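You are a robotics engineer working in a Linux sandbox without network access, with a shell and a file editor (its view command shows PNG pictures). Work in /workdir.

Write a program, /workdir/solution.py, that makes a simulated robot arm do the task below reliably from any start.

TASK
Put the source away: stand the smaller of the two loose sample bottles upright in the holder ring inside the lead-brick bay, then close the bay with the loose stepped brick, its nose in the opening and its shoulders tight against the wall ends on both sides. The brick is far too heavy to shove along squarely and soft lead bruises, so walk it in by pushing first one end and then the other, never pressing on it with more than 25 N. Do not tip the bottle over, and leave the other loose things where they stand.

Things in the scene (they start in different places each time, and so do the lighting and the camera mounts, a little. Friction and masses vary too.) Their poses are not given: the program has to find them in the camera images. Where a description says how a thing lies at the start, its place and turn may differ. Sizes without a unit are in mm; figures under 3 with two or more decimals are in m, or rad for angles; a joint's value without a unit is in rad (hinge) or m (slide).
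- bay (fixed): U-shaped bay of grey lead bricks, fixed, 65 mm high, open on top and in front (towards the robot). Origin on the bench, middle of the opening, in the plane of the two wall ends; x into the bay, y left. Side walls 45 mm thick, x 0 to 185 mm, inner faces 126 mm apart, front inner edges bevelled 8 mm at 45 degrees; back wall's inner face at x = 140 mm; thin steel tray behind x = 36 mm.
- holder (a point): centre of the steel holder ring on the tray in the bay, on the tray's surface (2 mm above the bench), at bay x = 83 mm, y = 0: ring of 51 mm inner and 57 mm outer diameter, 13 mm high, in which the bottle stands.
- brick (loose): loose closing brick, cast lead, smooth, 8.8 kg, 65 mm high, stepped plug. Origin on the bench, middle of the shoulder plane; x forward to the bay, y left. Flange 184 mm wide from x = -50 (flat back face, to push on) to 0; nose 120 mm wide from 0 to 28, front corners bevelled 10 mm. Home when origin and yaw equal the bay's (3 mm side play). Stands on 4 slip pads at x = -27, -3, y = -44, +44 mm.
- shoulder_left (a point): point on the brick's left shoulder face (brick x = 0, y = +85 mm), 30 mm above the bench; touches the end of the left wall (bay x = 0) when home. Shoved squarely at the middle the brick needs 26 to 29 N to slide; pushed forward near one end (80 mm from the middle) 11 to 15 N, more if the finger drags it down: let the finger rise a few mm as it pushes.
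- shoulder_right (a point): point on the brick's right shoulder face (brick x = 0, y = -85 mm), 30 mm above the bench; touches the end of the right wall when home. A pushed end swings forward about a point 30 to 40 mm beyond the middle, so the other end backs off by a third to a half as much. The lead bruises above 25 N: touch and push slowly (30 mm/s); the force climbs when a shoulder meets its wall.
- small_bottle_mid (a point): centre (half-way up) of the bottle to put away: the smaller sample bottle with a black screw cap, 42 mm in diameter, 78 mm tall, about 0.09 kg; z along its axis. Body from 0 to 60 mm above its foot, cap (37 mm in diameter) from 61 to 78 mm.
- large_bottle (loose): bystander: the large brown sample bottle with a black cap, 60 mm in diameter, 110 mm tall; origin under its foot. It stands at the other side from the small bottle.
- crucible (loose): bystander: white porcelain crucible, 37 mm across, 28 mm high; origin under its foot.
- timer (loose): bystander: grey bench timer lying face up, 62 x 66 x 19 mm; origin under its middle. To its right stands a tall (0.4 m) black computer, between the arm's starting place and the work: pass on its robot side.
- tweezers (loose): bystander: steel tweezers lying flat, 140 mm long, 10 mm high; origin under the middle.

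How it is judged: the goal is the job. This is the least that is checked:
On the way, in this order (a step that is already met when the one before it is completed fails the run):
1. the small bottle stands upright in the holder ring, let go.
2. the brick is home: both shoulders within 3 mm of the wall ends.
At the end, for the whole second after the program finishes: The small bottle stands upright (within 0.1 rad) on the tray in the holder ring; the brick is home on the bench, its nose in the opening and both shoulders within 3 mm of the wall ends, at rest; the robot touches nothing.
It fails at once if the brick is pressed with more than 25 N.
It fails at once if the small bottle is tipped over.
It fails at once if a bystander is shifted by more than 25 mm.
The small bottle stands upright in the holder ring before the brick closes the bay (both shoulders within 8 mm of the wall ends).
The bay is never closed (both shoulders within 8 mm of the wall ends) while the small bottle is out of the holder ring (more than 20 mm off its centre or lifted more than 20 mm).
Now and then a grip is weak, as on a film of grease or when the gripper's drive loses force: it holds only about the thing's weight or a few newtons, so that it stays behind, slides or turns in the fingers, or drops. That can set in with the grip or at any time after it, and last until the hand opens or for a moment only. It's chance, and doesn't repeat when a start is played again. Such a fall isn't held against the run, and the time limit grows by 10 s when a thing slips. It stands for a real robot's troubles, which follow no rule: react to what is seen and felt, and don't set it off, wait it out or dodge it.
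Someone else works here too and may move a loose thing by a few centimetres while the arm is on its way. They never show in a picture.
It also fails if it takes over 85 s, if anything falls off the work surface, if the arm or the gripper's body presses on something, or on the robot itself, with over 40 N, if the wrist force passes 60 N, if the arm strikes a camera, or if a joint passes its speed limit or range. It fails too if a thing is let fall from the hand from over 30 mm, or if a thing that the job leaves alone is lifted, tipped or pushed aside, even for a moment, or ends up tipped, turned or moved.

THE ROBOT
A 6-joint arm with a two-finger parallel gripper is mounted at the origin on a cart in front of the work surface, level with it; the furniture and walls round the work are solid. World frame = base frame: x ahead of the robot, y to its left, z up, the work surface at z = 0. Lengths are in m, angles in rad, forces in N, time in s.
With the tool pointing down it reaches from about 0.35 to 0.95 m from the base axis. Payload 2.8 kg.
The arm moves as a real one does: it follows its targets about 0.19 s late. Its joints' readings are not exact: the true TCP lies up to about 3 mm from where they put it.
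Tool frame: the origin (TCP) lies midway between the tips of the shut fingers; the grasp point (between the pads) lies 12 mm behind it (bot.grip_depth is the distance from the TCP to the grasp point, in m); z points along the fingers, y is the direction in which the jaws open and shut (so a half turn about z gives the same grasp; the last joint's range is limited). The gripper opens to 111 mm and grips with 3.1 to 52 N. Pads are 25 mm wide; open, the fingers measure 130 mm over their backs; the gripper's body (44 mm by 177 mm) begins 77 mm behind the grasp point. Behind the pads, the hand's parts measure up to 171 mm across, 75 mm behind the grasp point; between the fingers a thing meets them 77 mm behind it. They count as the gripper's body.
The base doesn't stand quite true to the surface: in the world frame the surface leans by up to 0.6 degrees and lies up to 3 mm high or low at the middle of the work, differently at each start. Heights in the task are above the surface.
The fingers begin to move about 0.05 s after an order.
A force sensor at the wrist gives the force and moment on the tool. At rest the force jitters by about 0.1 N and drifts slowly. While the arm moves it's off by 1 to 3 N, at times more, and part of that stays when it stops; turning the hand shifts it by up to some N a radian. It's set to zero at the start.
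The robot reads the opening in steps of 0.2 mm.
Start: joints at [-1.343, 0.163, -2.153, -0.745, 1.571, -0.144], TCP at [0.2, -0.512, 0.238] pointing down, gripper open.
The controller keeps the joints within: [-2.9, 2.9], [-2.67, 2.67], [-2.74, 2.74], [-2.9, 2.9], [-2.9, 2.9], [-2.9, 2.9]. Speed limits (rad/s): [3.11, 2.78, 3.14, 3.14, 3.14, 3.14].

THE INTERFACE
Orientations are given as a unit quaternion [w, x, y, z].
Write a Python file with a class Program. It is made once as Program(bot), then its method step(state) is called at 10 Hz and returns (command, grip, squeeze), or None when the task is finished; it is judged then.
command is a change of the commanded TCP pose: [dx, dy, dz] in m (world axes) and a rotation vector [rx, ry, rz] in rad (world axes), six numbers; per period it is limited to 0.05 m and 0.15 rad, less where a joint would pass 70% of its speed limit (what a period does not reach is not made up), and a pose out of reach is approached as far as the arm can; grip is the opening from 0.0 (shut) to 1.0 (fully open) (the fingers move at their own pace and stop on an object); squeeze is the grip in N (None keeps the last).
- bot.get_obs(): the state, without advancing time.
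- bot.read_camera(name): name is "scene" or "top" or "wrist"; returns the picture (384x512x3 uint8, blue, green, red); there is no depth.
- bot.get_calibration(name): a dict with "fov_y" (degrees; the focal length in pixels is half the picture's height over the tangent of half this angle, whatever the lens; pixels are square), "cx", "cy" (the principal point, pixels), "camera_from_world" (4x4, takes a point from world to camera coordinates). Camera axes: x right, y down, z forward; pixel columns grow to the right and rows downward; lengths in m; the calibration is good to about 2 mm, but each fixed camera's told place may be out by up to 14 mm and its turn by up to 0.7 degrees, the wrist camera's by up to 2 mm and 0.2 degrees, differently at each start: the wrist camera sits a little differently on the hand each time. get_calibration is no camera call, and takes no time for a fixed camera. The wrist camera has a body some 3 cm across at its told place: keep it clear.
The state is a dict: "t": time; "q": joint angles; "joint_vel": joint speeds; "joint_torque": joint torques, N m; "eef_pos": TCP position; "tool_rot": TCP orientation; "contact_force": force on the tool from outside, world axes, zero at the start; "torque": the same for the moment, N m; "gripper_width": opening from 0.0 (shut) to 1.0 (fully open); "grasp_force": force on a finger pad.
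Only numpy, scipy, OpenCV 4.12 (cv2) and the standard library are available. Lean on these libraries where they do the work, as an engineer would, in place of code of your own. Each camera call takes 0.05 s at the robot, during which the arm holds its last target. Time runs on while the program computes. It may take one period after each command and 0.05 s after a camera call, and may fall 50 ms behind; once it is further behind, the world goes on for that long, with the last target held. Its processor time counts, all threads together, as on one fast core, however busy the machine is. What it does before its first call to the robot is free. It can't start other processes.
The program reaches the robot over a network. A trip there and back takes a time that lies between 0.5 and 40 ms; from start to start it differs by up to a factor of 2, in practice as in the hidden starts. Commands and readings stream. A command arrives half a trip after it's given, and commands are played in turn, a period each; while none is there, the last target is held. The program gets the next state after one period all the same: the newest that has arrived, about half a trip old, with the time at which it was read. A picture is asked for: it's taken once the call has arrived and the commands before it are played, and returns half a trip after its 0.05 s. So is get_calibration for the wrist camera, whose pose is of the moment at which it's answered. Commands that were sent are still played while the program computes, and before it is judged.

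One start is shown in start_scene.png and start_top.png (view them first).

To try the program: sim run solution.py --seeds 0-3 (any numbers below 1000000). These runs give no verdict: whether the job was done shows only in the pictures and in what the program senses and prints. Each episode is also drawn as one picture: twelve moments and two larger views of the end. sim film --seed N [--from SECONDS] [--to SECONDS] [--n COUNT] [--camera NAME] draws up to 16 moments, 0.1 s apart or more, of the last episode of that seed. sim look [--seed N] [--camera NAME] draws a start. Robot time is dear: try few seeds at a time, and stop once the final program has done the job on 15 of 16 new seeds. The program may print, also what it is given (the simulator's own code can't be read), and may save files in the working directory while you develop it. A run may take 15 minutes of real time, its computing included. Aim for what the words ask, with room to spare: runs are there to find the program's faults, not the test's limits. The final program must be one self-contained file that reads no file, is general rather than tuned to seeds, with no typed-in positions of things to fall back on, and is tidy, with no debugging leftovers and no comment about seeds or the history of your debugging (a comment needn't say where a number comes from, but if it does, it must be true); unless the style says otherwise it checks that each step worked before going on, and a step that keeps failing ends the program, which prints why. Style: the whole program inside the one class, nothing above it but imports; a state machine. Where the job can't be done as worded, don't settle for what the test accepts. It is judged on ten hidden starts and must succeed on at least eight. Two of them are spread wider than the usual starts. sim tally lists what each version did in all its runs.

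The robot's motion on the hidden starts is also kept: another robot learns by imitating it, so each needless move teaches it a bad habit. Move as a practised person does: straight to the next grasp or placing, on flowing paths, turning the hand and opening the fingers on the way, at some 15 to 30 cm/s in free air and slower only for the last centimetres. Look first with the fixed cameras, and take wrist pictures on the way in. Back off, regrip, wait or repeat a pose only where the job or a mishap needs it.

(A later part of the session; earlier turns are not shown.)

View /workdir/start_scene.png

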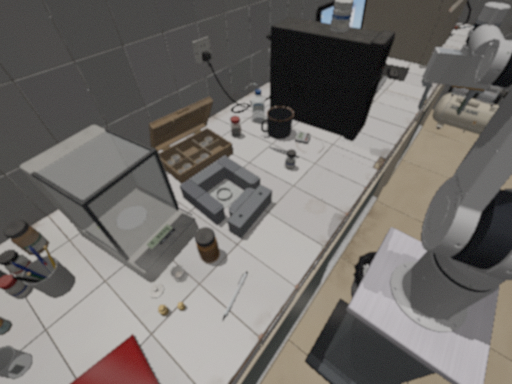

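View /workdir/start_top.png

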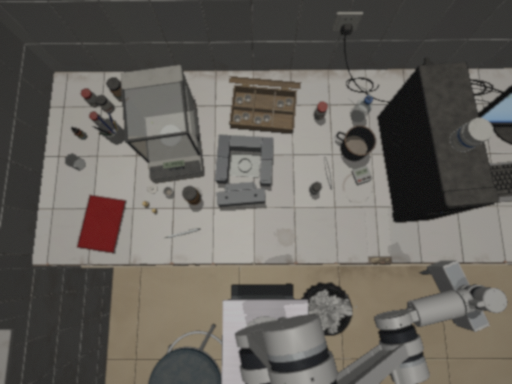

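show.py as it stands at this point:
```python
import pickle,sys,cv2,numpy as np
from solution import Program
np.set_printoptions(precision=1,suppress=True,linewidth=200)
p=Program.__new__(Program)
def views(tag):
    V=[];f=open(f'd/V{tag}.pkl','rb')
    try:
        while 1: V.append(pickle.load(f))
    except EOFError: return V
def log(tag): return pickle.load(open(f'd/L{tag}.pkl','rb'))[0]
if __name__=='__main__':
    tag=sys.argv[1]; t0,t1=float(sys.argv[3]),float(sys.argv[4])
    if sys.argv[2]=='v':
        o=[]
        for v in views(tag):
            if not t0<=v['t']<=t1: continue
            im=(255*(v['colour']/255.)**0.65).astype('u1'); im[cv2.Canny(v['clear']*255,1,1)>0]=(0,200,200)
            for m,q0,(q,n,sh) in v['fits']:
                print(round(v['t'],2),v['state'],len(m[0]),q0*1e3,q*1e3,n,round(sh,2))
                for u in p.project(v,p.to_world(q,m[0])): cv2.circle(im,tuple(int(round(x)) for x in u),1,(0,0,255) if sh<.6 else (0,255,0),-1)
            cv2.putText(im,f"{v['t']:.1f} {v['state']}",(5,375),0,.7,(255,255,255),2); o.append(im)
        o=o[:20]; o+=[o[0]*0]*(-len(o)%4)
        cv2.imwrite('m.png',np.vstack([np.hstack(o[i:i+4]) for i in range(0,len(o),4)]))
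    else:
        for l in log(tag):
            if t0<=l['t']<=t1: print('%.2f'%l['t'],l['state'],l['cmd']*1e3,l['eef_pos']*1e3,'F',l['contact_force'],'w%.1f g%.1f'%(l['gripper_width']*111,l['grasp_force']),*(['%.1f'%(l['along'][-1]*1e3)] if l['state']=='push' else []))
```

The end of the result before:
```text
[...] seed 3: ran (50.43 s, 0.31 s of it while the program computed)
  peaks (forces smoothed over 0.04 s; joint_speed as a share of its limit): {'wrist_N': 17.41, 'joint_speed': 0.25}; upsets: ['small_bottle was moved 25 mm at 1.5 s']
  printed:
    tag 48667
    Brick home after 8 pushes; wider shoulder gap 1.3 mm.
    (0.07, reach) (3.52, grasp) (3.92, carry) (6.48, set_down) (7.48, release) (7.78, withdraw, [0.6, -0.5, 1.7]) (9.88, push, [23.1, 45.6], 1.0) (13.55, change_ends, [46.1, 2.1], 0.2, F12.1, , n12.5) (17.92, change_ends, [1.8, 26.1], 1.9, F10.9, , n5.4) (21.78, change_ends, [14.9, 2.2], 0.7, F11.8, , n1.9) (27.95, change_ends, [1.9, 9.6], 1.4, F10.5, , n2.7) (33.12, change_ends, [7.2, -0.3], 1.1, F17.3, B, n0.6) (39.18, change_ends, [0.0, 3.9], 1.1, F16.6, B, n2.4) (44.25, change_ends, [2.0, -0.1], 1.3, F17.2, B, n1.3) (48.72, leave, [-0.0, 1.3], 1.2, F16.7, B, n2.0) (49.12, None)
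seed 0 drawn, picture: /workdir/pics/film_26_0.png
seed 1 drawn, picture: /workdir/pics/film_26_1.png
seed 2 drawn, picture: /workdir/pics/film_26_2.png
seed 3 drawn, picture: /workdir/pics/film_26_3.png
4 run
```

```bash
cd /workdir; sed -i "s/s.tag=.*/s.tag='%d'%(bot.get_calibration('top')['cx']*1e4%1e4)/" dbg.txt; python3 -c "
import pickle;print(pickle.load(open('d/L48667.pkl','rb'))[1])"; python3 show.py 48667 l 9 36 | cut -c1-140 | awk 'NR%2'
```

View /workdir/pics/film_26_1.png

```text
[(0.08, 'reach'), (4.89, 'grasp'), (5.29, 'carry'), (8.09, 'set_down'), (9.09, 'release'), (9.39, 'withdraw', [0.6, -0.6, 1.8]), (11.53, 'push', [28.1, 34.1], 0.3), (14.61, 'change_ends', [43.8, 3.5], 0.5, 'F13.3', '', 'n12.1'), (18.88, 'change_ends', [0.4, 26.7], 7.0, 'F9.7', '', 'n0.6'), (28.16, 'change_ends', [14.4, 1.5], 0.9, 'F11.4', '', 'n1.4'), (34.33, 'change_ends', [2.1, 9.6], 1.9, 'F11.9', '', 'n2.2'), (40.51, 'change_ends', [7.8, -2.1], 1.0, 'F15.9', 'B', 'n0.3'), (47.58, 'change_ends', [-2.9, 4.8], 2.1, 'F17.9', 'B', 'n1.9'), (53.96, 'change_ends', [2.0, -3.1], 1.3, 'F18.8', 'B', 'n0.8'), (60.14, 'change_ends', [-2.8, 0.8], 1.9, 'F15.2', 'B', 'n1.5'), (65.52, 'change_ends', [-0.2, -3.2], 1.3, 'F16.6', 'B', 'n1.1'), (69.5, 'change_ends', [-2.6, -0.4], 1.8, 'F16.7', 'B', 'n1.5'), (74.38, 'change_ends', [-0.7, -3.5], 1.3, 'F16.0', 'B', 'n1.2'), (78.35, 'change_ends', [-2.7, -0.6], 1.8, 'F16.9', 'B', 'n1.5'), (83.12, 'change_ends', [-1.1, -3.8], 1.4, 'F17.7', 'B', 'n1.2')]
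9.09 release [677.1 -56.   35.2 104.9] [677.8 -56.6  35.2] F [-0.9  0.6  5.5] w40.9 g25.0
9.29 release [677.1 -56.   35.2 104.9] [678.4 -56.8  34.3] F [0.2 1.  0.5] w51.3 g0.0
9.49 withdraw [677.1 -56.   53.2 104.9] [678.3 -56.7  34.3] F [0.2 0.9 0.3] w61.9 g0.0
9.69 withdraw [676.1 -56.5  88.7 104.9] [677.4 -56.6  41.1] F [ 1.3  0.7 -0.2] w61.9 g0.0
9.89 withdraw [657.  -66.2 101.9 104.9] [679.8 -57.1  73.8] F [0.9 0.  0.5] w61.9 g0.0
10.17 withdraw [616.6 -86.8 101.9 104.9] [668.  -62.8 102. ] F [0.8 1.4 2.2] w61.9 g0.0
10.37 withdraw [ 566.7 -112.2  101.9  104.9] [635.3 -76.1  98.4] F [1.2 0.1 1. ] w61.9 g0.0
10.57 withdraw [ 521.9 -135.1  101.9  104.9] [590.6 -99.5  99.5] F [ 0.4  0.8 -1.7] w51.5 g0.0
10.85 withdraw [ 491.1 -148.2   90.2  102.9] [ 529.9 -130.8  100.8] F [-1.4  1.8  1.2] w17.0 g0.0
11.05 withdraw [ 486.6 -150.1   59.1  102.6] [ 504.8 -142.4   97.8] F [-1.4  0.4  1.5] w0.7 g0.0
11.32 withdraw [ 488.6 -149.1   34.1  102.6] [ 488.  -150.6   69.5] F [-0.5  2.3 -0.6] w0.4 g0.0
11.53 push [ 491.4 -148.9   32.2  102.6] [ 486.9 -150.3   48.4] F [ 0.5 -0.9 -0.7] w0.4 g0.0 2.8
11.72 push [ 497.  -148.5   32.2  102.6] [ 484.9 -149.4   33.1] F [-0.5 -0.1 -0.2] w0.4 g0.0 8.4
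11.93 push [ 502.6 -148.1   32.2  102.6] [ 493.7 -152.    34.8] F [0.5 0.4 0.7] w0.4 g0.0 14.0
12.12 push [ 508.  -149.1   33.9  102.6] [ 500.6 -150.1   34.6] F [ 0.7  0.5 -0.5] w0.4 g0.0 19.6
12.32 push [ 513.3 -150.9   35.4  102.6] [ 504.6 -149.1   33.1] F [-11.2  -1.2   5.4] w0.4 g6.0 25.2
12.53 push [ 518.7 -152.4   36.2  102.6] [ 508.3 -149.9   32.4] F [-11.5   0.7   5.9] w0.4 g5.6 30.8
12.72 push [ 523.7 -153.5   36.6  102.6] [ 513.  -151.    32.5] F [-11.1   0.9   2.4] w0.4 g5.3 35.9
12.93 push [ 527.2 -154.2   36.8  102.6] [ 517.8 -152.2   32.9] F [-9.   0.1 -3.1] w0.4 g4.8 39.5
13.12 push [ 529.7 -154.6   36.9  102.6] [ 522.2 -153.3   33.7] F [-9.3  0.1 -3.3] w0.4 g4.8 42.1
13.32 push [ 531.6 -154.9   37.   102.6] [ 525.6 -154.1   34.4] F [-9.1 -0.3 -4. ] w0.4 g4.8 43.9
13.53 push [ 532.8 -155.    37.   102.6] [ 528.  -154.5   35. ] F [-9.3 -0.9 -4.2] w0.4 g4.8 45.2
13.72 push [ 533.7 -155.1   37.1  102.6] [ 529.7 -154.8   35.3] F [-9.4 -1.  -4.2] w0.4 g4.8 46.1
13.93 push [ 534.3 -155.2   37.1  102.6] [ 530.9 -155.    35.6] F [-9.4 -0.8 -4.4] w0.4 g4.7 46.7
14.12 push [ 534.7 -155.2   37.1  102.6] [ 531.7 -155.2   35.8] F [-9.1 -1.  -4.2] w0.4 g4.7 47.1
14.32 ease_off [ 529.3 -155.5   37.1  102.6] [ 532.2 -155.3   36. ] F [-9.4 -1.  -4. ] w0.4 g4.7
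14.53 change_ends [ 517.8 -156.6   34.8  102.6] [ 532.5 -155.3   36.1] F [-9.2 -1.4 -4.1] w0.4 g4.6
14.81 change_ends [ 508.  -141.8   32.7  102.6] [ 523.8 -153.2   35. ] F [ 0.6  0.3 -0.4] w0.4 g0.0
15.01 change_ends [ 496.9 -106.2   32.6  102.6] [ 512.4 -150.4   34.1] F [ 0.3 -0.9  0.7] w0.4 g0.0
15.21 change_ends [480.8 -55.   32.4 102.6] [ 501.9 -127.6   32.4] F [-0.7 -1.2 -1.5] w0.4 g0.0
15.41 change_ends [470.6 -22.3  32.2 102.6] [488.1 -81.4  31.2] F [1.4 0.2 1.2] w0.4 g0.0
15.61 change_ends [479.1 -12.7  32.2 102.6] [475.6 -39.8  32. ] F [-0.5  0.6 -0.8] w0.4 g0.0
15.81 push [484.3 -10.7  32.5 102.6] [473.4 -18.2  32.3] F [ 0.5  1.  -0.9] w0.4 g0.0 5.6
16.01 push [488.6  -7.1  34.7 102.6] [479.9 -12.6  32.1] F [ 0.2 -0.4  0.1] w0.4 g0.0 11.2
16.21 push [493.   -3.7  35.8 102.6] [484.2  -9.7  33.2] F [-7.9 -4.2 -3.3] w0.4 g4.2 16.8
16.41 push [497.7  -0.6  36.4 102.6] [488.2  -6.1  34.4] F [-7.8 -3.  -3.6] w0.4 g4.2 22.4
16.61 push [502.4   2.3  36.7 102.6] [492.6  -2.8  35.2] F [-7.8 -2.8 -3.5] w0.4 g4.2 28.0
16.81 push [507.3   5.1  37.  102.6] [497.3   0.3  35.6] F [-8.3 -2.1 -3.3] w0.4 g4.2 33.6
17.01 push [511.4   7.3  37.2 102.6] [502.    3.1  35.8] F [-8.1 -2.5 -3. ] w0.4 g4.2 38.3
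17.21 push [514.2   8.7  37.3 102.6] [506.5   5.6  36. ] F [-9.1 -1.9 -3.5] w0.4 g4.5 41.4
17.41 push [516.4   9.7  37.4 102.6] [509.8   7.4  36.2] F [-9.2 -2.4 -3.8] w0.4 g4.6 43.7
17.61 push [517.9  10.4  37.4 102.6] [512.3   8.7  36.3] F [-9.7 -1.5 -3.4] w0.4 g4.6 45.4
17.81 push [519.   10.8  37.4 102.6] [514.2   9.6  36.5] F [-9.2 -1.1 -3.5] w0.4 g4.6 46.6
18.01 push [519.8  11.2  37.5 102.6] [515.5  10.2  36.6] F [-9.4 -0.9 -3.8] w0.4 g4.6 47.5
18.21 push [520.3  11.4  37.5 102.6] [516.5  10.6  36.7] F [-9.3 -0.9 -4. ] w0.4 g4.6 48.0
18.41 push [520.7  11.5  37.5 102.6] [517.1  10.9  36.8] F [-9.2 -1.3 -3.7] w0.4 g4.7 48.5
18.61 ease_off [514.8  10.1  37.5 102.6] [517.7  11.1  36.8] F [-9.3 -0.8 -4. ] w0.4 g4.6
18.81 change_ends [503.7   7.4  35.2 102.6] [517.8  11.2  36.8] F [-8.8 -0.6 -3.8] w0.4 g4.5
19.08 change_ends [498.2  -9.7  32.9 102.6] [509.9  10.7  38.5] F [ 0.6  0.3 -0.4] w0.4 g0.0
19.28 change_ends [497.5 -47.1  32.7 102.6] [502.5  -0.9  37.7] F [ 1.1  0.9 -0.7] w0.4 g0.0
19.48 change_ends [496.4 -99.3  32.4 102.6] [498.7 -28.1  34. ] F [-0.7  0.1 -0.4] w0.4 g0.0
19.68 change_ends [ 496.6 -130.1   32.2  102.6] [495.3 -73.3  34. ] F [-2.3 -0.7  0.7] w0.4 g0.0
19.88 change_ends [ 506.7 -134.2   32.2  102.6] [ 494.7 -114.5   34. ] F [ 0.4 -0.   0.5] w0.4 g0.0
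20.08 push [ 508.9 -134.3   32.2  102.6] [ 502.  -131.9   33.3] F [-0.7  0.6  0.1] w0.4 g0.0 2.2
20.28 push [ 510.1 -134.3   32.2  102.6] [ 507.2 -134.3   32.9] F [-0.2  0.7 -0.2] w0.4 g0.0 3.4
20.48 push [ 510.9 -134.3   32.2  102.6] [ 509.3 -135.2   32.9] F [ 0.3  0.5 -0.5] w0.4 g0.0 4.2
20.68 push [ 511.7 -134.4   32.2  102.6] [ 510.3 -135.7   32.9] F [0.1 0.2 0.4] w0.4 g0.0 5.0
20.88 push [ 512.4 -134.8   32.7  102.6] [ 511.1 -136.    32.8] F [-0.2 -0.1 -0. ] w0.4 g0.0 5.8
21.08 push [ 513.1 -135.2   33.1  102.6] [ 511.7 -136.2   32.8] F [-0.1  0.2 -0. ] w0.4 g0.0 6.6
21.28 push [ 513.8 -135.6   33.4  102.6] [ 512.2 -136.    32.6] F [ 0.4  0.4 -0.3] w0.4 g0.0 7.4
21.48 push [ 514.5 -135.9   33.8  102.6] [ 512.9 -135.5   32.4] F [-0.6  0.6  0.2] w0.4 g0.3 8.2
21.68 push [ 515.2 -136.3   34.1  102.6] [ 513.1 -135.6   32.2] F [-3.7  1.   2.3] w0.4 g2.0 9.0
21.88 push [ 515.9 -136.7   34.3  102.6] [ 513.2 -135.6   32.1] F [-6.2  2.3  0.2] w0.4 g3.2 9.8
22.08 push [ 516.7 -137.1   34.6  102.6] [ 513.3 -135.7   32.1] F [-10.4   4.3   3.1] w0.4 g5.4 10.6
22.28 push [ 517.4 -137.4   34.8  102.6] [ 513.9 -136.    32.2] F [-9.   3.7  0.7] w0.4 g4.6 11.4
22.48 push [ 518.1 -137.8   35.   102.6] [ 514.5 -136.2   32.3] F [-8.6  3.6 -0.6] w0.4 g4.5 12.2
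22.68 push [ 518.8 -138.1   35.2  102.6] [ 515.  -136.5   32.3] F [-8.6  3.3 -1.4] w0.4 g4.4 13.0
22.88 push [ 519.5 -138.5   35.3  102.6] [ 515.7 -136.8   32.3] F [-8.7  3.3 -2.4] w0.4 g4.4 13.8
23.08 push [ 520.3 -138.8   35.5  102.6] [ 516.3 -137.1   32.4] F [-8.7  3.1 -3.1] w0.4 g4.4 14.6
23.28 push [ 521.  -139.2   35.6  102.6] [ 517.  -137.4   32.5] F [-9.1  2.7 -3.1] w0.4 g4.4 15.4
23.48 push [ 521.7 -139.5   35.7  102.6] [ 517.7 -137.7   32.6] F [-8.9  2.  -3.5] w0.4 g4.4 16.2
23.68 push [ 522.4 -139.8   35.8  102.6] [ 518.5 -138.    32.8] F [-8.9  2.2 -3.7] w0.4 g4.5 17.0
23.88 push [ 523.2 -140.1   35.9  102.6] [ 519.2 -138.3   32.9] F [-8.7  2.  -3.6] w0.4 g4.5 17.8
24.08 push [ 523.9 -140.5   36.   102.6] [ 519.9 -138.6   33. ] F [-8.8  1.8 -3.8] w0.4 g4.4 18.6
24.28 push [ 524.6 -140.8   36.1  102.6] [ 520.6 -138.9   33.1] F [-8.9  1.7 -3.3] w0.4 g4.5 19.4
24.48 push [ 525.4 -141.1   36.2  102.6] [ 521.4 -139.3   33.2] F [-8.7  1.9 -3.7] w0.4 g4.5 20.2
24.68 push [ 526.1 -141.4   36.3  102.6] [ 522.1 -139.6   33.3] F [-8.8  1.9 -3.5] w0.4 g4.5 21.0
24.88 push [ 526.9 -141.7   36.3  102.6] [ 522.9 -139.9   33.5] F [-9.   1.4 -3.3] w0.4 g4.5 21.8
25.08 push [ 527.6 -142.    36.4  102.6] [ 523.7 -140.3   33.6] F [-8.4  1.9 -3.3] w0.4 g4.4 22.6
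25.28 push [ 528.3 -142.3   36.5  102.6] [ 524.5 -140.6   33.8] F [-8.5  1.6 -3.3] w0.4 g4.5 23.4
25.48 push [ 529.1 -142.6   36.5  102.6] [ 525.3 -141.    34. ] F [-9.   1.2 -3.5] w0.4 g4.5 24.2
25.68 push [ 529.8 -142.9   36.6  102.6] [ 526.1 -141.3   34.1] F [-8.9  1.4 -3.5] w0.4 g4.5 25.0
25.88 push [ 530.6 -143.2   36.6  102.6] [ 526.8 -141.6   34.3] F [-8.9  1.7 -3.7] w0.4 g4.6 25.8
26.08 push [ 531.3 -143.5   36.7  102.6] [ 527.6 -141.9   34.4] F [-9.   1.4 -3.3] w0.4 g4.7 26.6
26.28 push [ 532.  -143.8   36.7  102.6] [ 528.3 -142.2   34.6] F [-9.6  1.4 -3.7] w0.4 g4.8 27.4
26.48 push [ 532.8 -144.1   36.8  102.6] [ 529.1 -142.6   34.7] F [-9.8  1.4 -3.8] w0.4 g4.9 28.2
26.68 push [ 533.5 -144.4   36.8  102.6] [ 529.8 -143.    34.9] F [-10.    1.   -3.6] w0.4 g4.9 29.0
26.88 push [ 534.3 -144.7   36.8  102.6] [ 530.6 -143.3   35.1] F [-10.1   0.7  -3.8] w0.4 g5.0 29.8
27.08 push [ 535.  -144.9   36.9  102.6] [ 531.4 -143.7   35.3] F [-9.9  0.5 -4. ] w0.4 g4.9 30.6
27.28 push [ 535.8 -145.2   36.9  102.6] [ 532.2 -144.    35.5] F [-10.2   0.3  -4.1] w0.4 g4.9 31.4
27.48 push [ 536.4 -145.4   36.9  102.6] [ 533.1 -144.4   35.7] F [-10.    0.5  -4.1] w0.4 g4.9 32.1
27.68 push [ 536.8 -145.5   37.   102.6] [ 533.8 -144.7   35.9] F [-10.1   0.3  -3.7] w0.4 g4.9 32.5
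27.88 ease_off [ 531.4 -144.8   37.   102.6] [ 534.4 -144.9   36. ] F [-9.7  0.7 -4. ] w0.4 g4.9
28.08 change_ends [ 519.9 -144.4   34.7  102.6] [ 534.5 -145.    36.1] F [-9.4  0.4 -3.9] w0.4 g4.7
28.36 change_ends [ 512.5 -128.3   32.6  102.6] [ 526.7 -142.    36.6] F [ 1.4 -0.  -0.2] w0.4 g0.0
28.56 change_ends [506.8 -91.5  32.5 102.6] [ 516.5 -138.3   35.9] F [ 0.4 -1.3  0.3] w0.4 g0.0
28.76 change_ends [498.8 -39.2  32.3 102.6] [ 510.4 -113.6   34.6] F [0.5 0.  1.4] w0.4 g0.0
28.96 change_ends [494.2  -6.9  32.2 102.6] [503.4 -66.7  33.2] F [ 0.  -0.7  0.7] w0.4 g0.0
29.16 change_ends [504.   -0.1  32.2 102.6] [496.9 -24.5  32.8] F [-0.3  1.3 -0.6] w0.4 g0.0
29.36 push [507.1   0.5  32.2 102.6] [497.7  -4.3  33.1] F [0.5 0.9 0.4] w0.4 g0.0 3.2
29.56 push [508.9   0.8  32.2 102.6] [504.9  -0.9  33.5] F [ 1.2  0.6 -0. ] w0.4 g0.0 5.1
29.76 push [509.8   1.4  32.8 102.6] [508.1  -0.2  33.5] F [-0.1  0.3 -0.2] w0.4 g0.0 6.1
29.96 push [510.5   1.8  33.2 102.6] [509.    0.6  33.1] F [-3.  -0.8  1.2] w0.4 g1.8 6.9
30.16 push [511.2   2.2  33.6 102.6] [509.1   1.1  32.6] F [-7.3 -2.3  2.9] w0.4 g3.7 7.7
30.36 push [511.9   2.6  33.9 102.6] [509.    1.6  32.1] F [-9.2 -2.7  3.9] w0.4 g5.0 8.5
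30.56 push [512.6   3.   34.2 102.6] [509.4   2.   31.9] F [-9.  -2.7  4.1] w0.4 g4.9 9.3
30.76 push [513.3   3.4  34.4 102.6] [509.9   2.4  31.7] F [-9.2 -2.9  3.8] w0.4 g4.9 10.1
30.96 push [514.    3.8  34.7 102.6] [510.3   2.8  31.6] F [-8.8 -3.   3.9] w0.4 g4.9 10.9
31.16 push [514.7   4.1  34.9 102.6] [510.8   3.3  31.5] F [-9.  -3.   3.5] w0.4 g4.8 11.7
31.36 push [515.4   4.5  35.1 102.6] [511.4   3.7  31.4] F [-9.1 -3.2  4.1] w0.4 g4.8 12.5
31.56 push [516.1   4.9  35.2 102.6] [511.9   4.   31.3] F [-8.9 -3.3  4.2] w0.4 g4.8 13.3
31.76 push [516.8   5.3  35.4 102.6] [512.6   4.4  31.3] F [-9.  -3.   3.8] w0.4 g4.8 14.1
31.96 push [517.5   5.7  35.5 102.6] [513.1   4.8  31.2] F [-9.1 -2.9  3.2] w0.4 g4.7 14.9
32.16 push [518.2   6.1  35.7 102.6] [513.7   5.2  31.1] F [-9.1 -3.3  2.7] w0.4 g4.7 15.7
32.36 push [518.9   6.5  35.8 102.6] [514.2   5.6  31.2] F [-8.4 -3.2 -0.8] w0.4 g4.2 16.5
32.56 push [519.6   6.8  35.9 102.6] [514.7   6.   31.3] F [-8.1 -3.3 -1.6] w0.4 g4.2 17.3
32.76 push [520.3   7.2  36.  102.6] [515.4   6.4  31.3] F [-8.7 -3.2 -1.2] w0.4 g4.3 18.1
32.96 push [521.    7.6  36.1 102.6] [516.    6.8  31.3] F [-8.7 -3.3 -1.7] w0.4 g4.4 18.9
33.16 push [521.7   7.9  36.2 102.6] [516.6   7.2  31.4] F [-9.  -3.4 -1.9] w0.4 g4.5 19.7
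33.36 push [522.4   8.3  36.2 102.6] [517.2   7.6  31.4] F [-9.1 -3.2 -1.9] w0.4 g4.5 20.5
33.56 push [523.    8.6  36.3 102.6] [517.9   7.9  31.4] F [-9.3 -2.7 -2.6] w0.4 g4.5 21.2
33.76 push [523.4   8.8  36.3 102.6] [518.5   8.3  31.4] F [-9.  -2.9 -3. ] w0.4 g4.5 21.6
33.96 push [523.8   9.   36.4 102.6] [519.    8.5  31.5] F [-8.9 -3.1 -3. ] w0.4 g4.5 22.0
34.16 ease_off [510.3   7.1  36.4 102.6] [519.4   8.7  31.5] F [-8.4 -2.7 -3. ] w0.4 g4.3
34.43 change_ends [500.7  -2.2  33.2 102.6] [513.9   9.6  34.5] F [ 0.2  0.1 -0.6] w0.4 g0.0
34.63 change_ends [502.7 -27.1  33.  102.6] [506.3   5.6  36.1] F [-0.2  0.6  1.6] w0.4 g0.0
34.83 change_ends [506.7 -75.9  32.7 102.6] [503.8 -13.8  36.6] F [-0.6  0.3 -0.3] w0.4 g0.0
35.03 change_ends [ 510.5 -122.8   32.4  102.6] [503.5 -50.3  35.2] F [ 0.5 -1.6 -0.4] w0.4 g0.0
35.23 change_ends [ 516.1 -143.6   32.2  102.6] [507.8 -99.6  35. ] F [-2.2 -0.4  0.1] w0.4 g0.0
35.43 push [ 526.1 -143.6   32.2  102.6] [ 511.5 -133.7   34.3] F [0.4 1.3 1.3] w0.4 g0.0 2.8
35.63 push [ 530.6 -144.5   33.5  102.6] [ 521.7 -143.3   33.3] F [ 1.2 -0.2 -0.3] w0.4 g0.0 7.5
35.83 push [ 532.1 -145.1   34.1  102.6] [ 527.5 -145.9   33.2] F [ 0.   1.1 -0. ] w0.4 g0.0 9.2
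```

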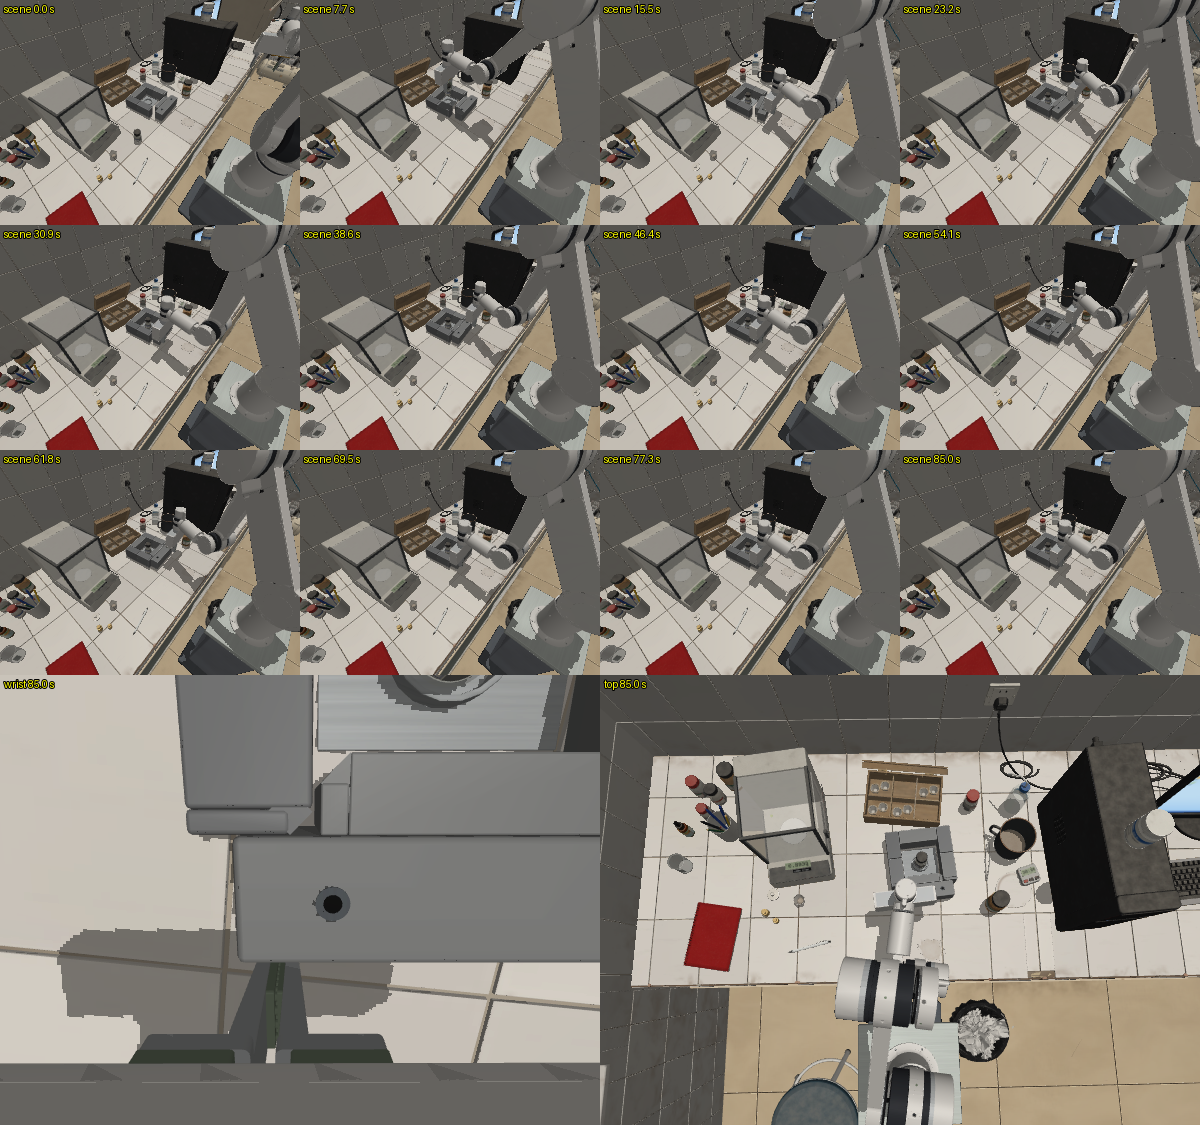

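```bash
cd /workdir; cat > t4.py <<'E'
from show import *
L=log('48667')
V=[v for v in views('48667')]
ts={round(l['t'],3) for l in L}
V=[v for v in V if round(v['t'],3) in ts and v['name']=='wrist' and any(abs(l['t']-v['t'])<1e-3 and np.abs(l['eef_pos']-v['obs']['eef_pos']).max()<1e-3 for l in L) or 0]
print(len(V))
E
python3 - <<'E'
import pickle,sys
sys.path.insert(0,'/workdir')
from show import *
V=views('48667'); print(len(V))
L=log('48667'); T=np.array([l['t'] for l in L]); X=np.array([l['eef_pos'] for l in L])
K=[v for v in V if np.linalg.norm([np.interp(v['t'],T,c) for c in X.T]-v['obs']['eef_pos'])<0.012 and v['t']>1]
with open('d/V1.pkl','wb') as f:
    for v in K: pickle.dump(v,f)
E
python3 show.py 1 v 6 75
```

View /workdir/m.png

```text
72
7.04 carry 48 [632.1  21.7  92.6   0. ] [631.9  21.7  92.6  -0. ] 48 1.0
7.04 carry 262 [592. -63.   0. 100.] [593.6 -63.   -2.4 105.1] 148 0.97
7.59 carry 48 [665.5 -38.1  81.5   0. ] [665.9 -38.   81.9   0. ] 48 1.0
7.59 carry 264 [593.6 -63.   -2.4 105.1] [594.2 -63.7  -4.1 104.9] 212 0.99
9.97 withdraw 48 [677.7 -56.   -2.1   0. ] [677.5 -56.2  -1.6   0. ] 48 1.0
10.75 withdraw 231 [594.2 -63.7  -4.1 104.9] [591.7 -64.5  -3.8 102.6] 65 0.98
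10.75 withdraw 124 [558.9 -68.2  -3.8  75.1] [558.9 -68.9  -3.6  69.4] 91 0.99
11.22 withdraw 264 [591.7 -64.5  -3.8 102.6] [593.8 -63.4  -3.8 104.3] 19 1.0
11.22 withdraw 105 [560.9 -67.9  -3.8  69.4] [560.8 -67.9  -3.1  69.8] 84 0.99
14.61 assess 112 [567.7 -62.2  -3.8 303.8] [567.8 -63.1  -3.2 323.5] 45 1.0
18.88 assess 113 [577.  -60.8  -3.8 -40.5] [577.7 -61.   -3.  -41. ] 64 0.88
28.16 assess 118 [582.9 -62.7  -3.8 159. ] [583.6 -63.3  -3.4 172.6] 61 0.98
34.33 assess 116 [585.9 -65.7  -3.8  80.6] [585.8 -63.8  -2.8  62. ] 61 0.98
40.51 assess 114 [587.8 -62.9  -3.8 146. ] [588.7 -62.9  -3.1 156.6] 52 0.98
47.58 assess 107 [590.3 -62.3  -3.8  52.6] [590.6 -63.1  -3.2  60.5] 53 0.98
53.96 assess 102 [591.4 -63.6  -3.8 112.5] [592.1 -62.8  -3.9 130.6] 50 0.96
60.14 assess 100 [592.4 -62.6  -3.8  82.6] [592.5 -62.7  -3.1  83.4] 54 1.0
65.52 assess 101 [593.4 -62.5  -3.8 121.4] [593.3 -62.7  -3.9 119. ] 53 1.0
69.5 assess 97 [592.9 -63.2  -3.8  83. ] [593.  -62.7  -3.2  90.7] 54 1.0
74.38 assess 99 [594.6 -63.6  -3.8 110.7] [593.6 -62.7  -3.8 117.6] 49 0.96
```

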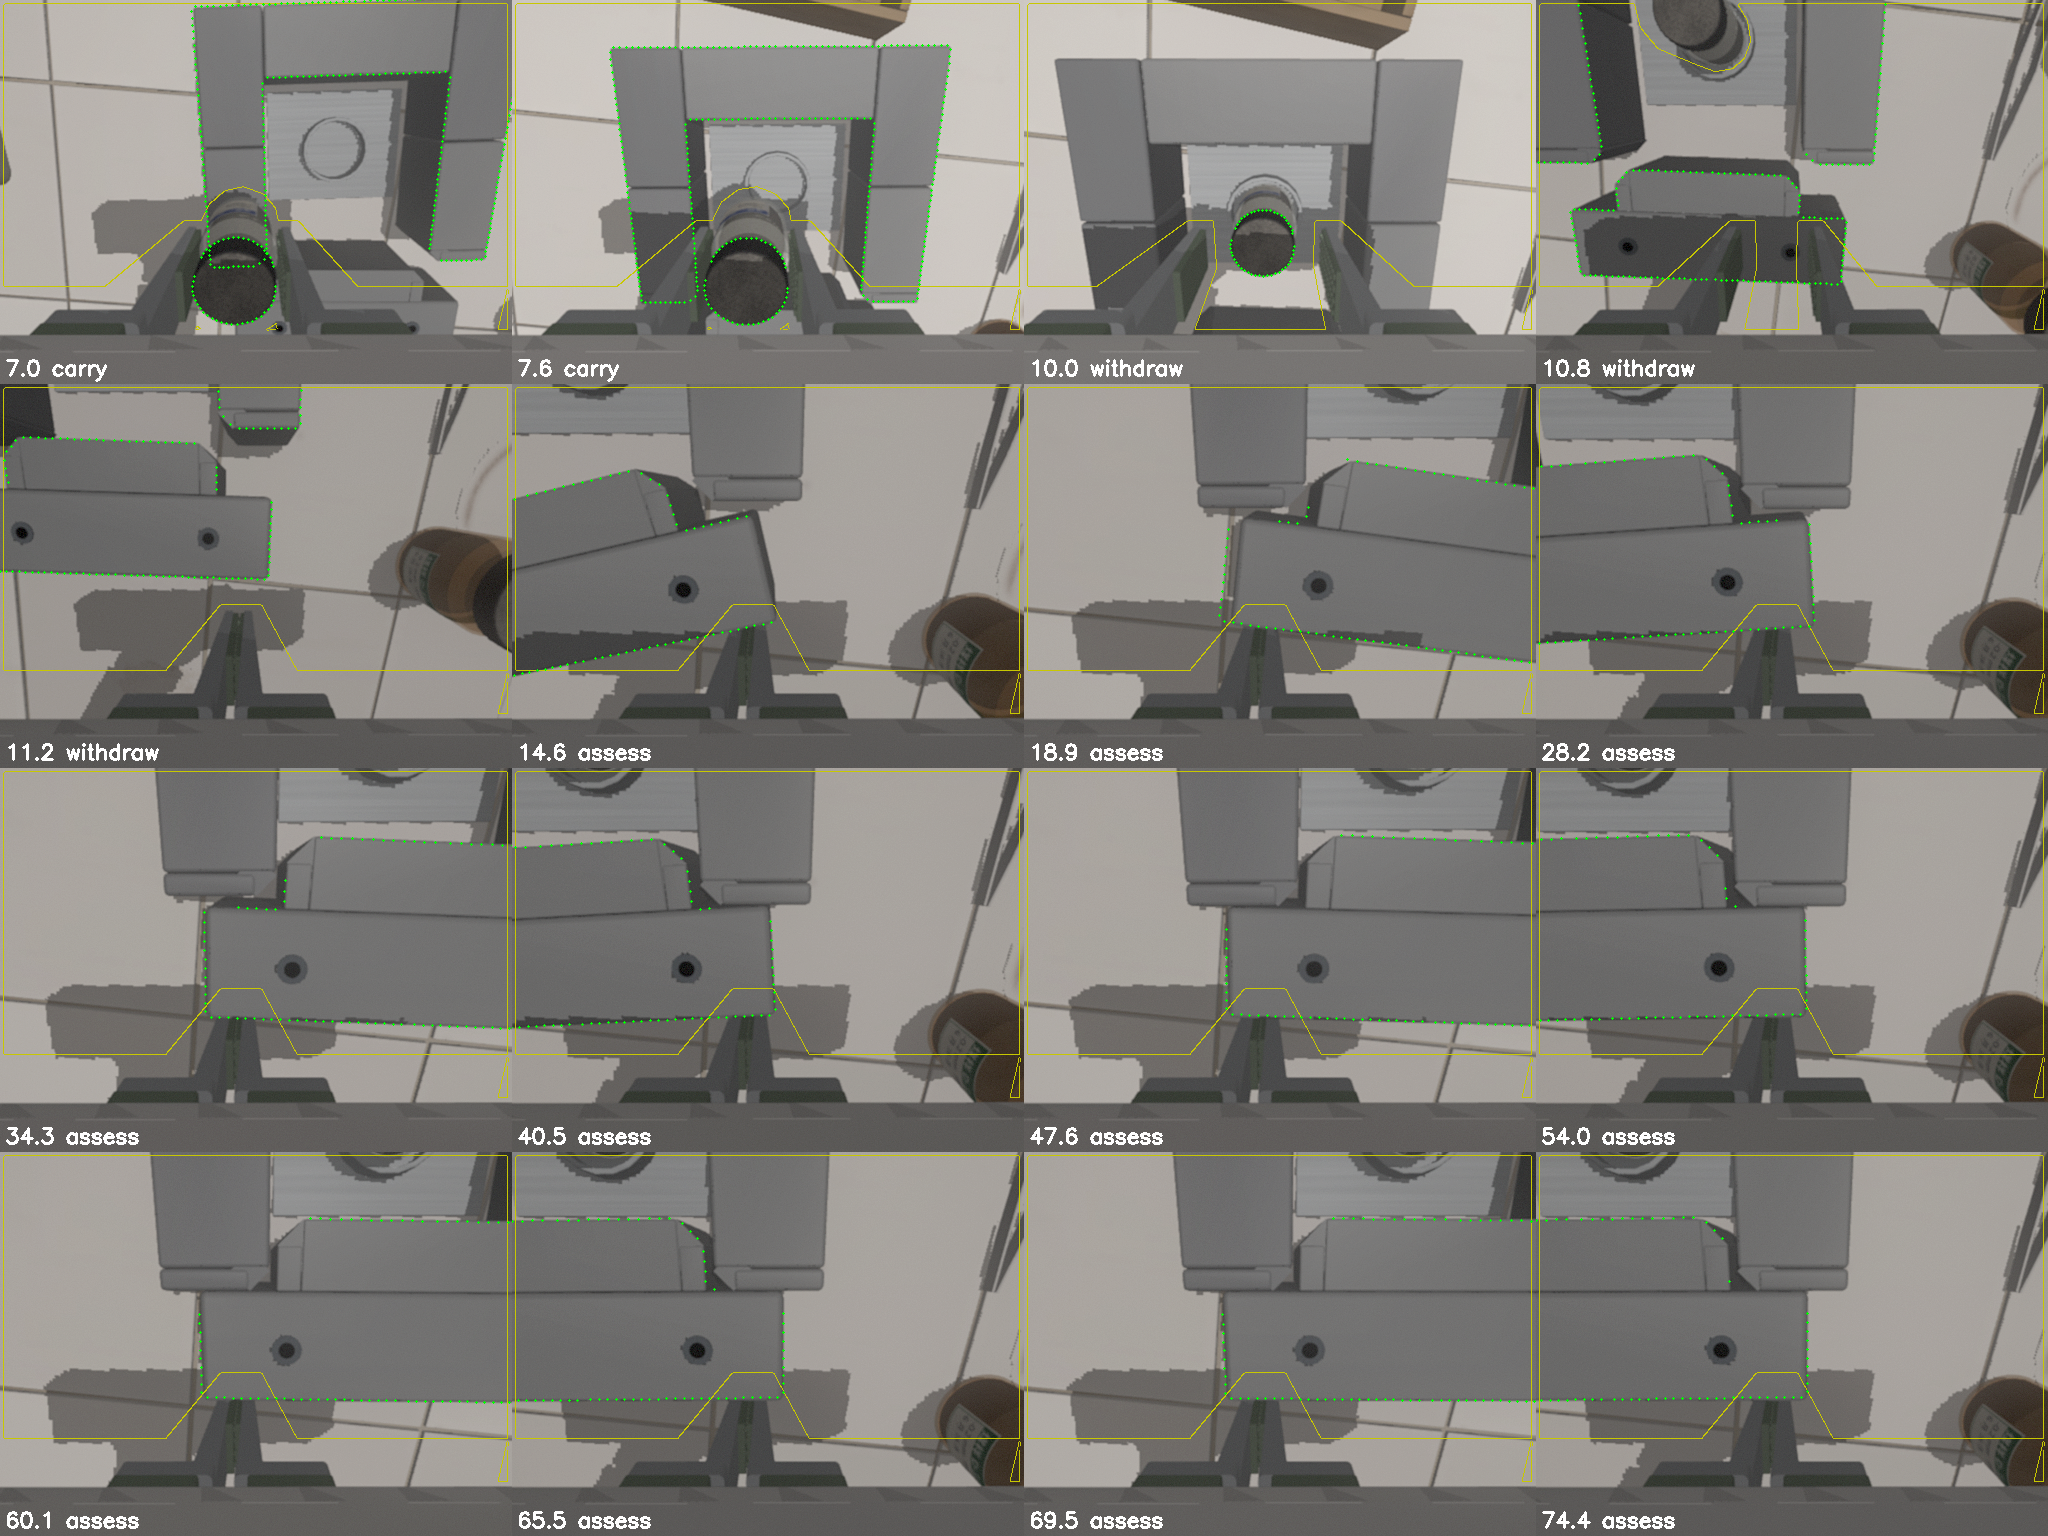

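```bash
cd /workdir; python3 show.py 48667 l 66.5 74.8 | cut -c1-120; python3 - <<'E'
from show import *
for tag in ('48667',):
  for v in views(tag):
    if v['state']=='withdraw' and len(v['fits'])==1:
        g=cv2.GaussianBlur(cv2.cvtColor(v['colour'],cv2.COLOR_BGR2GRAY).astype('f4'),(9,3),0)
        d=-np.diff(g[35:85],axis=0); xs=np.arange(50,425,6); r=np.median(d[:,xs].argmax(0)).astype(int)
        w=np.maximum(d[max(r-4,0):r+5,xs],0)**2; ys=(w*np.arange(len(w))[:,None]).sum(0)/w.sum(0)
        print(round(v['t'],2),r+35,np.round(np.polyfit((xs-256)/200,ys,2),2).tolist())
E
```

```text
66.52 change_ends [517.    4.7  32.2 102.6] [508.4 -23.1  31.3] F [ 1.3 -0.3  0.8] w0.4 g0.0
66.62 push [519.8   5.   32.2 102.6] [507.9  -8.8  31.5] F [-0.1  0.6  1.5] w0.4 g0.0 2.8
66.72 push [522.2   5.4  32.4 102.6] [509.   -0.4  32. ] F [-0.5  0.7  0.8] w0.4 g0.0 5.3
66.82 push [522.7   5.6  32.7 102.6] [514.1   2.8  32.5] F [-0.9  0.6 -0.1] w0.4 g0.0 5.8
66.92 push [522.9   5.7  32.8 102.6] [518.5   3.9  32.9] F [ 0.2 -0.9 -0.2] w0.4 g0.0 6.0
67.02 push [523.1   5.8  32.9 102.6] [521.    4.4  33. ] F [0.1 0.1 0.2] w0.4 g0.0 6.2
67.12 push [523.3   5.9  33.  102.6] [521.9   4.9  33. ] F [-0.3  0.4  0.4] w0.4 g0.0 6.4
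67.22 push [523.4   6.   33.1 102.6] [522.4   5.1  33. ] F [0.5 0.4 0.5] w0.4 g0.0 6.6
67.32 push [523.6   6.1  33.2 102.6] [523.1   5.3  33.6] F [-0.9  0.   0.2] w0.4 g0.4 6.8
67.42 push [523.8   6.1  33.3 102.6] [523.1   5.4  33.6] F [-2.  -0.8  0.7] w0.4 g1.0 7.0
67.52 push [524.    6.2  33.4 102.6] [523.1   5.5  33.6] F [-3.3 -1.1  1.4] w0.4 g1.9 7.2
67.62 push [524.2   6.3  33.5 102.6] [523.2   5.5  33.6] F [-5.8 -0.9  2.7] w0.4 g2.8 7.4
67.72 push [524.3   6.4  33.5 102.6] [523.3   5.6  33.6] F [-6.5 -1.4  3.1] w0.4 g3.3 7.6
67.82 push [524.5   6.5  33.6 102.6] [523.2   5.6  33.6] F [-7.3 -1.9  3.1] w0.4 g3.8 7.8
67.92 push [524.7   6.6  33.7 102.6] [523.3   5.6  33.6] F [-8.  -2.2  4. ] w0.4 g4.2 8.0
68.02 push [524.9   6.7  33.8 102.6] [523.3   5.6  33.6] F [-9.3 -2.4  3.9] w0.4 g4.7 8.2
68.12 push [525.1   6.7  33.9 102.6] [523.3   5.6  33.6] F [-9.9 -2.9  4.3] w0.4 g5.1 8.4
68.22 push [525.3   6.8  33.9 102.6] [523.4   5.7  33.6] F [-10.4  -3.    4.9] w0.4 g5.6 8.6
68.32 push [525.4   6.9  34.  102.6] [523.5   5.7  33.6] F [-9.7 -2.8  2.9] w0.4 g5.1 8.8
68.42 push [525.6   7.   34.1 102.6] [523.7   5.8  33.6] F [-9.3 -2.8  2.6] w0.4 g5.0 9.0
68.52 push [525.8   7.1  34.1 102.6] [523.7   5.9  33.6] F [-9.2 -3.1  2.3] w0.4 g4.9 9.2
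68.62 push [526.    7.2  34.2 102.6] [523.9   5.9  33.7] F [-9.  -3.4  1.6] w0.4 g4.8 9.4
68.72 push [526.2   7.3  34.3 102.6] [524.    6.   33.7] F [-8.9 -3.9  1.2] w0.4 g4.7 9.6
68.82 push [526.3   7.3  34.3 102.6] [524.1   6.1  33.7] F [-10.2  -4.3   1.8] w0.4 g5.4 9.8
68.92 push [526.5   7.4  34.4 102.6] [524.1   6.1  33.7] F [-11.3  -4.2   2.4] w0.4 g5.9 10.0
69.02 push [526.7   7.5  34.5 102.6] [524.1   6.1  33.7] F [-11.9  -4.6   2.1] w0.4 g6.2 10.2
69.12 push [526.9   7.6  34.5 102.6] [524.2   6.1  33.6] F [-13.1  -5.3   2.9] w0.4 g6.9 10.4
69.22 ease_off [521.2   5.7  34.5 102.6] [524.1   6.1  33.6] F [-14.6  -5.2   4. ] w0.4 g7.5
69.32 ease_off [515.2   5.   34.5 102.6] [524.2   6.1  33.6] F [-15.   -5.4   3.7] w0.4 g7.7
69.42 change_ends [509.6   3.4  33.5 102.6] [524.1   6.1  33.7] F [-14.3  -5.6  -2.4] w0.4 g7.4
69.60 change_ends [506.   -4.6  32.8 102.6] [520.3   6.8  35.6] F [-0.2 -0.4 -0.2] w0.4 g0.0
69.70 change_ends [507.  -13.9  32.7 102.6] [515.9   7.   35.4] F [ 0.5  1.  -0.2] w0.4 g0.0
69.80 change_ends [508.6 -29.   32.7 102.6] [511.4   2.9  35.3] F [-0.5  1.6  0. ] w0.4 g0.0
69.90 change_ends [511.  -50.2  32.6 102.6] [509.2  -5.   35.4] F [-1.1  1.5 -0.6] w0.4 g0.0
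70.00 change_ends [514.  -77.2  32.5 102.6] [508.9 -16.1  35.5] F [0.5 1.1 0.7] w0.4 g0.0
70.10 change_ends [ 516.9 -103.6   32.4  102.6] [508.4 -31.4  35.6] F [ 0.8  0.7 -0.3] w0.4 g0.0
70.20 change_ends [ 519.2 -124.    32.3  102.6] [510.8 -52.4  35.9] F [ 0.   2.3 -0.4] w0.4 g0.0
70.30 change_ends [ 520.8 -138.4   32.2  102.6] [513.7 -77.   35.7] F [-0.1  2.   0.4] w0.4 g0.0
70.40 change_ends [ 525.4 -144.5   32.2  102.6] [ 516.3 -101.2   35.6] F [-0.8  1.5 -0.1] w0.4 g0.0
70.50 change_ends [ 532.5 -144.6   32.2  102.6] [ 518.2 -121.3   35.5] F [1.1 0.3 0. ] w0.4 g0.0
70.60 push [ 534.7 -144.4   32.2  102.6] [ 521.  -135.2   34.9] F [ 0.3 -0.7  0.1] w0.4 g0.0 2.2
70.70 push [ 536.3 -144.2   32.2  102.6] [ 526.  -142.    34.1] F [-0.2  0.3 -0.5] w0.4 g0.0 3.8
70.80 push [ 536.8 -144.2   32.2  102.6] [ 530.9 -144.1   33.4] F [0.8 1.  0.5] w0.4 g0.0 4.3
70.90 push [ 537.  -144.1   32.2  102.6] [ 533.6 -145.3   33. ] F [-0.1  0.4 -0.3] w0.4 g0.0 4.5
71.00 push [ 537.2 -144.1   32.2  102.6] [ 535.2 -146.    32.9] F [0.2 0.4 0.1] w0.4 g0.0 4.7
71.10 push [ 537.4 -144.1   32.2  102.6] [ 536.  -146.3   33. ] F [0.2 0.  0.3] w0.4 g0.0 4.9
71.20 push [ 537.6 -144.1   32.2  102.6] [ 536.4 -146.5   33. ] F [ 0.2  0.1 -0. ] w0.4 g0.0 5.1
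71.30 push [ 537.8 -144.2   32.4  102.6] [ 536.7 -146.4   32.9] F [-0.2  0.   0.2] w0.4 g0.0 5.3
71.40 push [ 538.  -144.3   32.5  102.6] [ 537.1 -145.6   32.9] F [ 0.   0.6 -0.2] w0.4 g0.0 5.5
71.50 push [ 538.1 -144.3   32.6  102.6] [ 537.5 -145.    32.9] F [0.3 0.6 0.1] w0.4 g0.0 5.7
71.60 push [ 538.3 -144.4   32.7  102.6] [ 537.8 -144.7   32.9] F [0.4 0.7 0.1] w0.4 g0.0 5.9
71.70 push [ 538.5 -144.5   32.8  102.6] [ 537.9 -144.7   32.9] F [0.5 0.3 0.1] w0.4 g0.0 6.1
71.80 push [ 538.7 -144.6   32.9  102.6] [ 538.1 -144.6   32.9] F [ 0.5  0.5 -0. ] w0.4 g0.0 6.3
71.90 push [ 538.9 -144.6   33.   102.6] [ 538.2 -144.7   32.9] F [0.4 0.4 0.3] w0.4 g0.0 6.5
72.00 push [ 539.1 -144.7   33.1  102.6] [ 538.4 -144.7   32.8] F [ 0.4  0.5 -0.2] w0.4 g0.0 6.7
72.10 push [ 539.3 -144.8   33.2  102.6] [ 538.5 -144.8   32.8] F [0.2 0.6 0.1] w0.4 g0.0 6.9
72.20 push [ 539.4 -144.9   33.3  102.6] [ 538.6 -144.8   32.8] F [0.3 0.5 0.2] w0.4 g0.0 7.1
72.30 push [ 539.6 -145.    33.4  102.6] [ 538.8 -144.9   32.8] F [ 0.3  0.5 -0.1] w0.4 g0.0 7.3
72.40 push [ 539.8 -145.    33.5  102.6] [ 538.9 -145.    32.8] F [-0.   0.3  0. ] w0.4 g0.0 7.5
72.50 push [ 540.  -145.1   33.5  102.6] [ 539.  -145.    32.7] F [-0.1  0.7  0.2] w0.4 g0.0 7.7
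72.60 push [ 540.2 -145.2   33.6  102.6] [ 539.2 -145.1   32.8] F [0.1 0.6 0.6] w0.4 g0.0 7.9
72.70 push [ 540.4 -145.3   33.7  102.6] [ 539.2 -145.1   32.7] F [-0.6  0.6  0.5] w0.4 g0.5 8.1
72.80 push [ 540.5 -145.3   33.8  102.6] [ 539.3 -145.1   32.6] F [-1.8  0.5  1.4] w0.4 g1.0 8.3
72.90 push [ 540.7 -145.4   33.9  102.6] [ 539.4 -145.2   32.6] F [-2.8  0.5  1.7] w0.4 g1.6 8.5
73.00 push [ 540.9 -145.5   33.9  102.6] [ 539.5 -145.2   32.9] F [-3.9  0.3 -1.3] w0.4 g1.9 8.7
73.10 push [ 541.1 -145.6   34.   102.6] [ 539.6 -145.3   33.3] F [-5.6  0.  -1.8] w0.4 g2.9 8.9
73.20 push [ 541.3 -145.7   34.1  102.6] [ 539.6 -145.3   33.4] F [-6.4  0.6 -2. ] w0.4 g3.3 9.1
73.30 push [ 541.5 -145.7   34.2  102.6] [ 539.6 -145.3   33.4] F [-8.1  0.9 -0.6] w0.4 g4.1 9.3
73.40 push [ 541.7 -145.8   34.2  102.6] [ 539.7 -145.4   33.4] F [-9.3  1.7  0.7] w0.4 g4.7 9.5
73.50 push [ 541.8 -145.9   34.3  102.6] [ 539.7 -145.4   33.4] F [-10.5   2.2   1.2] w0.4 g5.3 9.7
73.60 push [ 542.  -146.    34.4  102.6] [ 539.9 -145.4   33.4] F [-9.5  2.4 -0.5] w0.4 g4.6 9.9
73.70 push [ 542.2 -146.    34.4  102.6] [ 540.  -145.4   33.4] F [-9.8  2.7 -0.1] w0.4 g4.9 10.1
73.80 push [ 542.4 -146.1   34.5  102.6] [ 540.  -145.5   33.4] F [-11.1   3.2   1.1] w0.4 g5.6 10.3
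73.90 push [ 542.6 -146.2   34.5  102.6] [ 540.  -145.5   33.3] F [-12.    3.1   1.1] w0.4 g6.0 10.5
74.00 push [ 542.8 -146.3   34.6  102.6] [ 540.  -145.5   33.3] F [-13.6   3.3   2.5] w0.4 g6.7 10.7
74.10 ease_off [ 537.1 -145.8   34.6  102.6] [ 540.1 -145.5   33.3] F [-15.1   3.6   2.9] w0.4 g7.4
74.20 ease_off [ 531.1 -146.3   34.6  102.6] [ 540.1 -145.6   33.2] F [-15.5   3.4   2.4] w0.4 g7.6
74.30 change_ends [ 525.4 -145.8   33.2  102.6] [ 540.1 -145.6   33.4] F [-14.9   2.   -5. ] w0.4 g7.5
74.47 change_ends [ 520.5 -138.7   32.2  102.6] [ 537.6 -144.5   35.9] F [-0.4  0.8 -0.2] w0.4 g0.0
74.58 change_ends [ 519.5 -129.6   32.2  102.6] [ 533.1 -143.8   35.7] F [ 0.3 -0.2 -0.3] w0.4 g0.0
74.67 change_ends [ 518.  -114.5   32.2  102.6] [ 527.4 -142.4   34.8] F [ 0.8  0.1 -0.4] w0.4 g0.0
74.78 change_ends [516.  -93.4  32.2 102.6] [ 522.2 -139.8   33.8] F [ 0.1  0.8 -0. ] w0.4 g0.0
8.16 49 [0.95, 0.52, 3.7]
8.35 55 [0.16, 0.21, 4.46]
9.97 58 [0.48, 0.59, 3.6]
8.47 54 [0.11, 0.88, 4.25]
```

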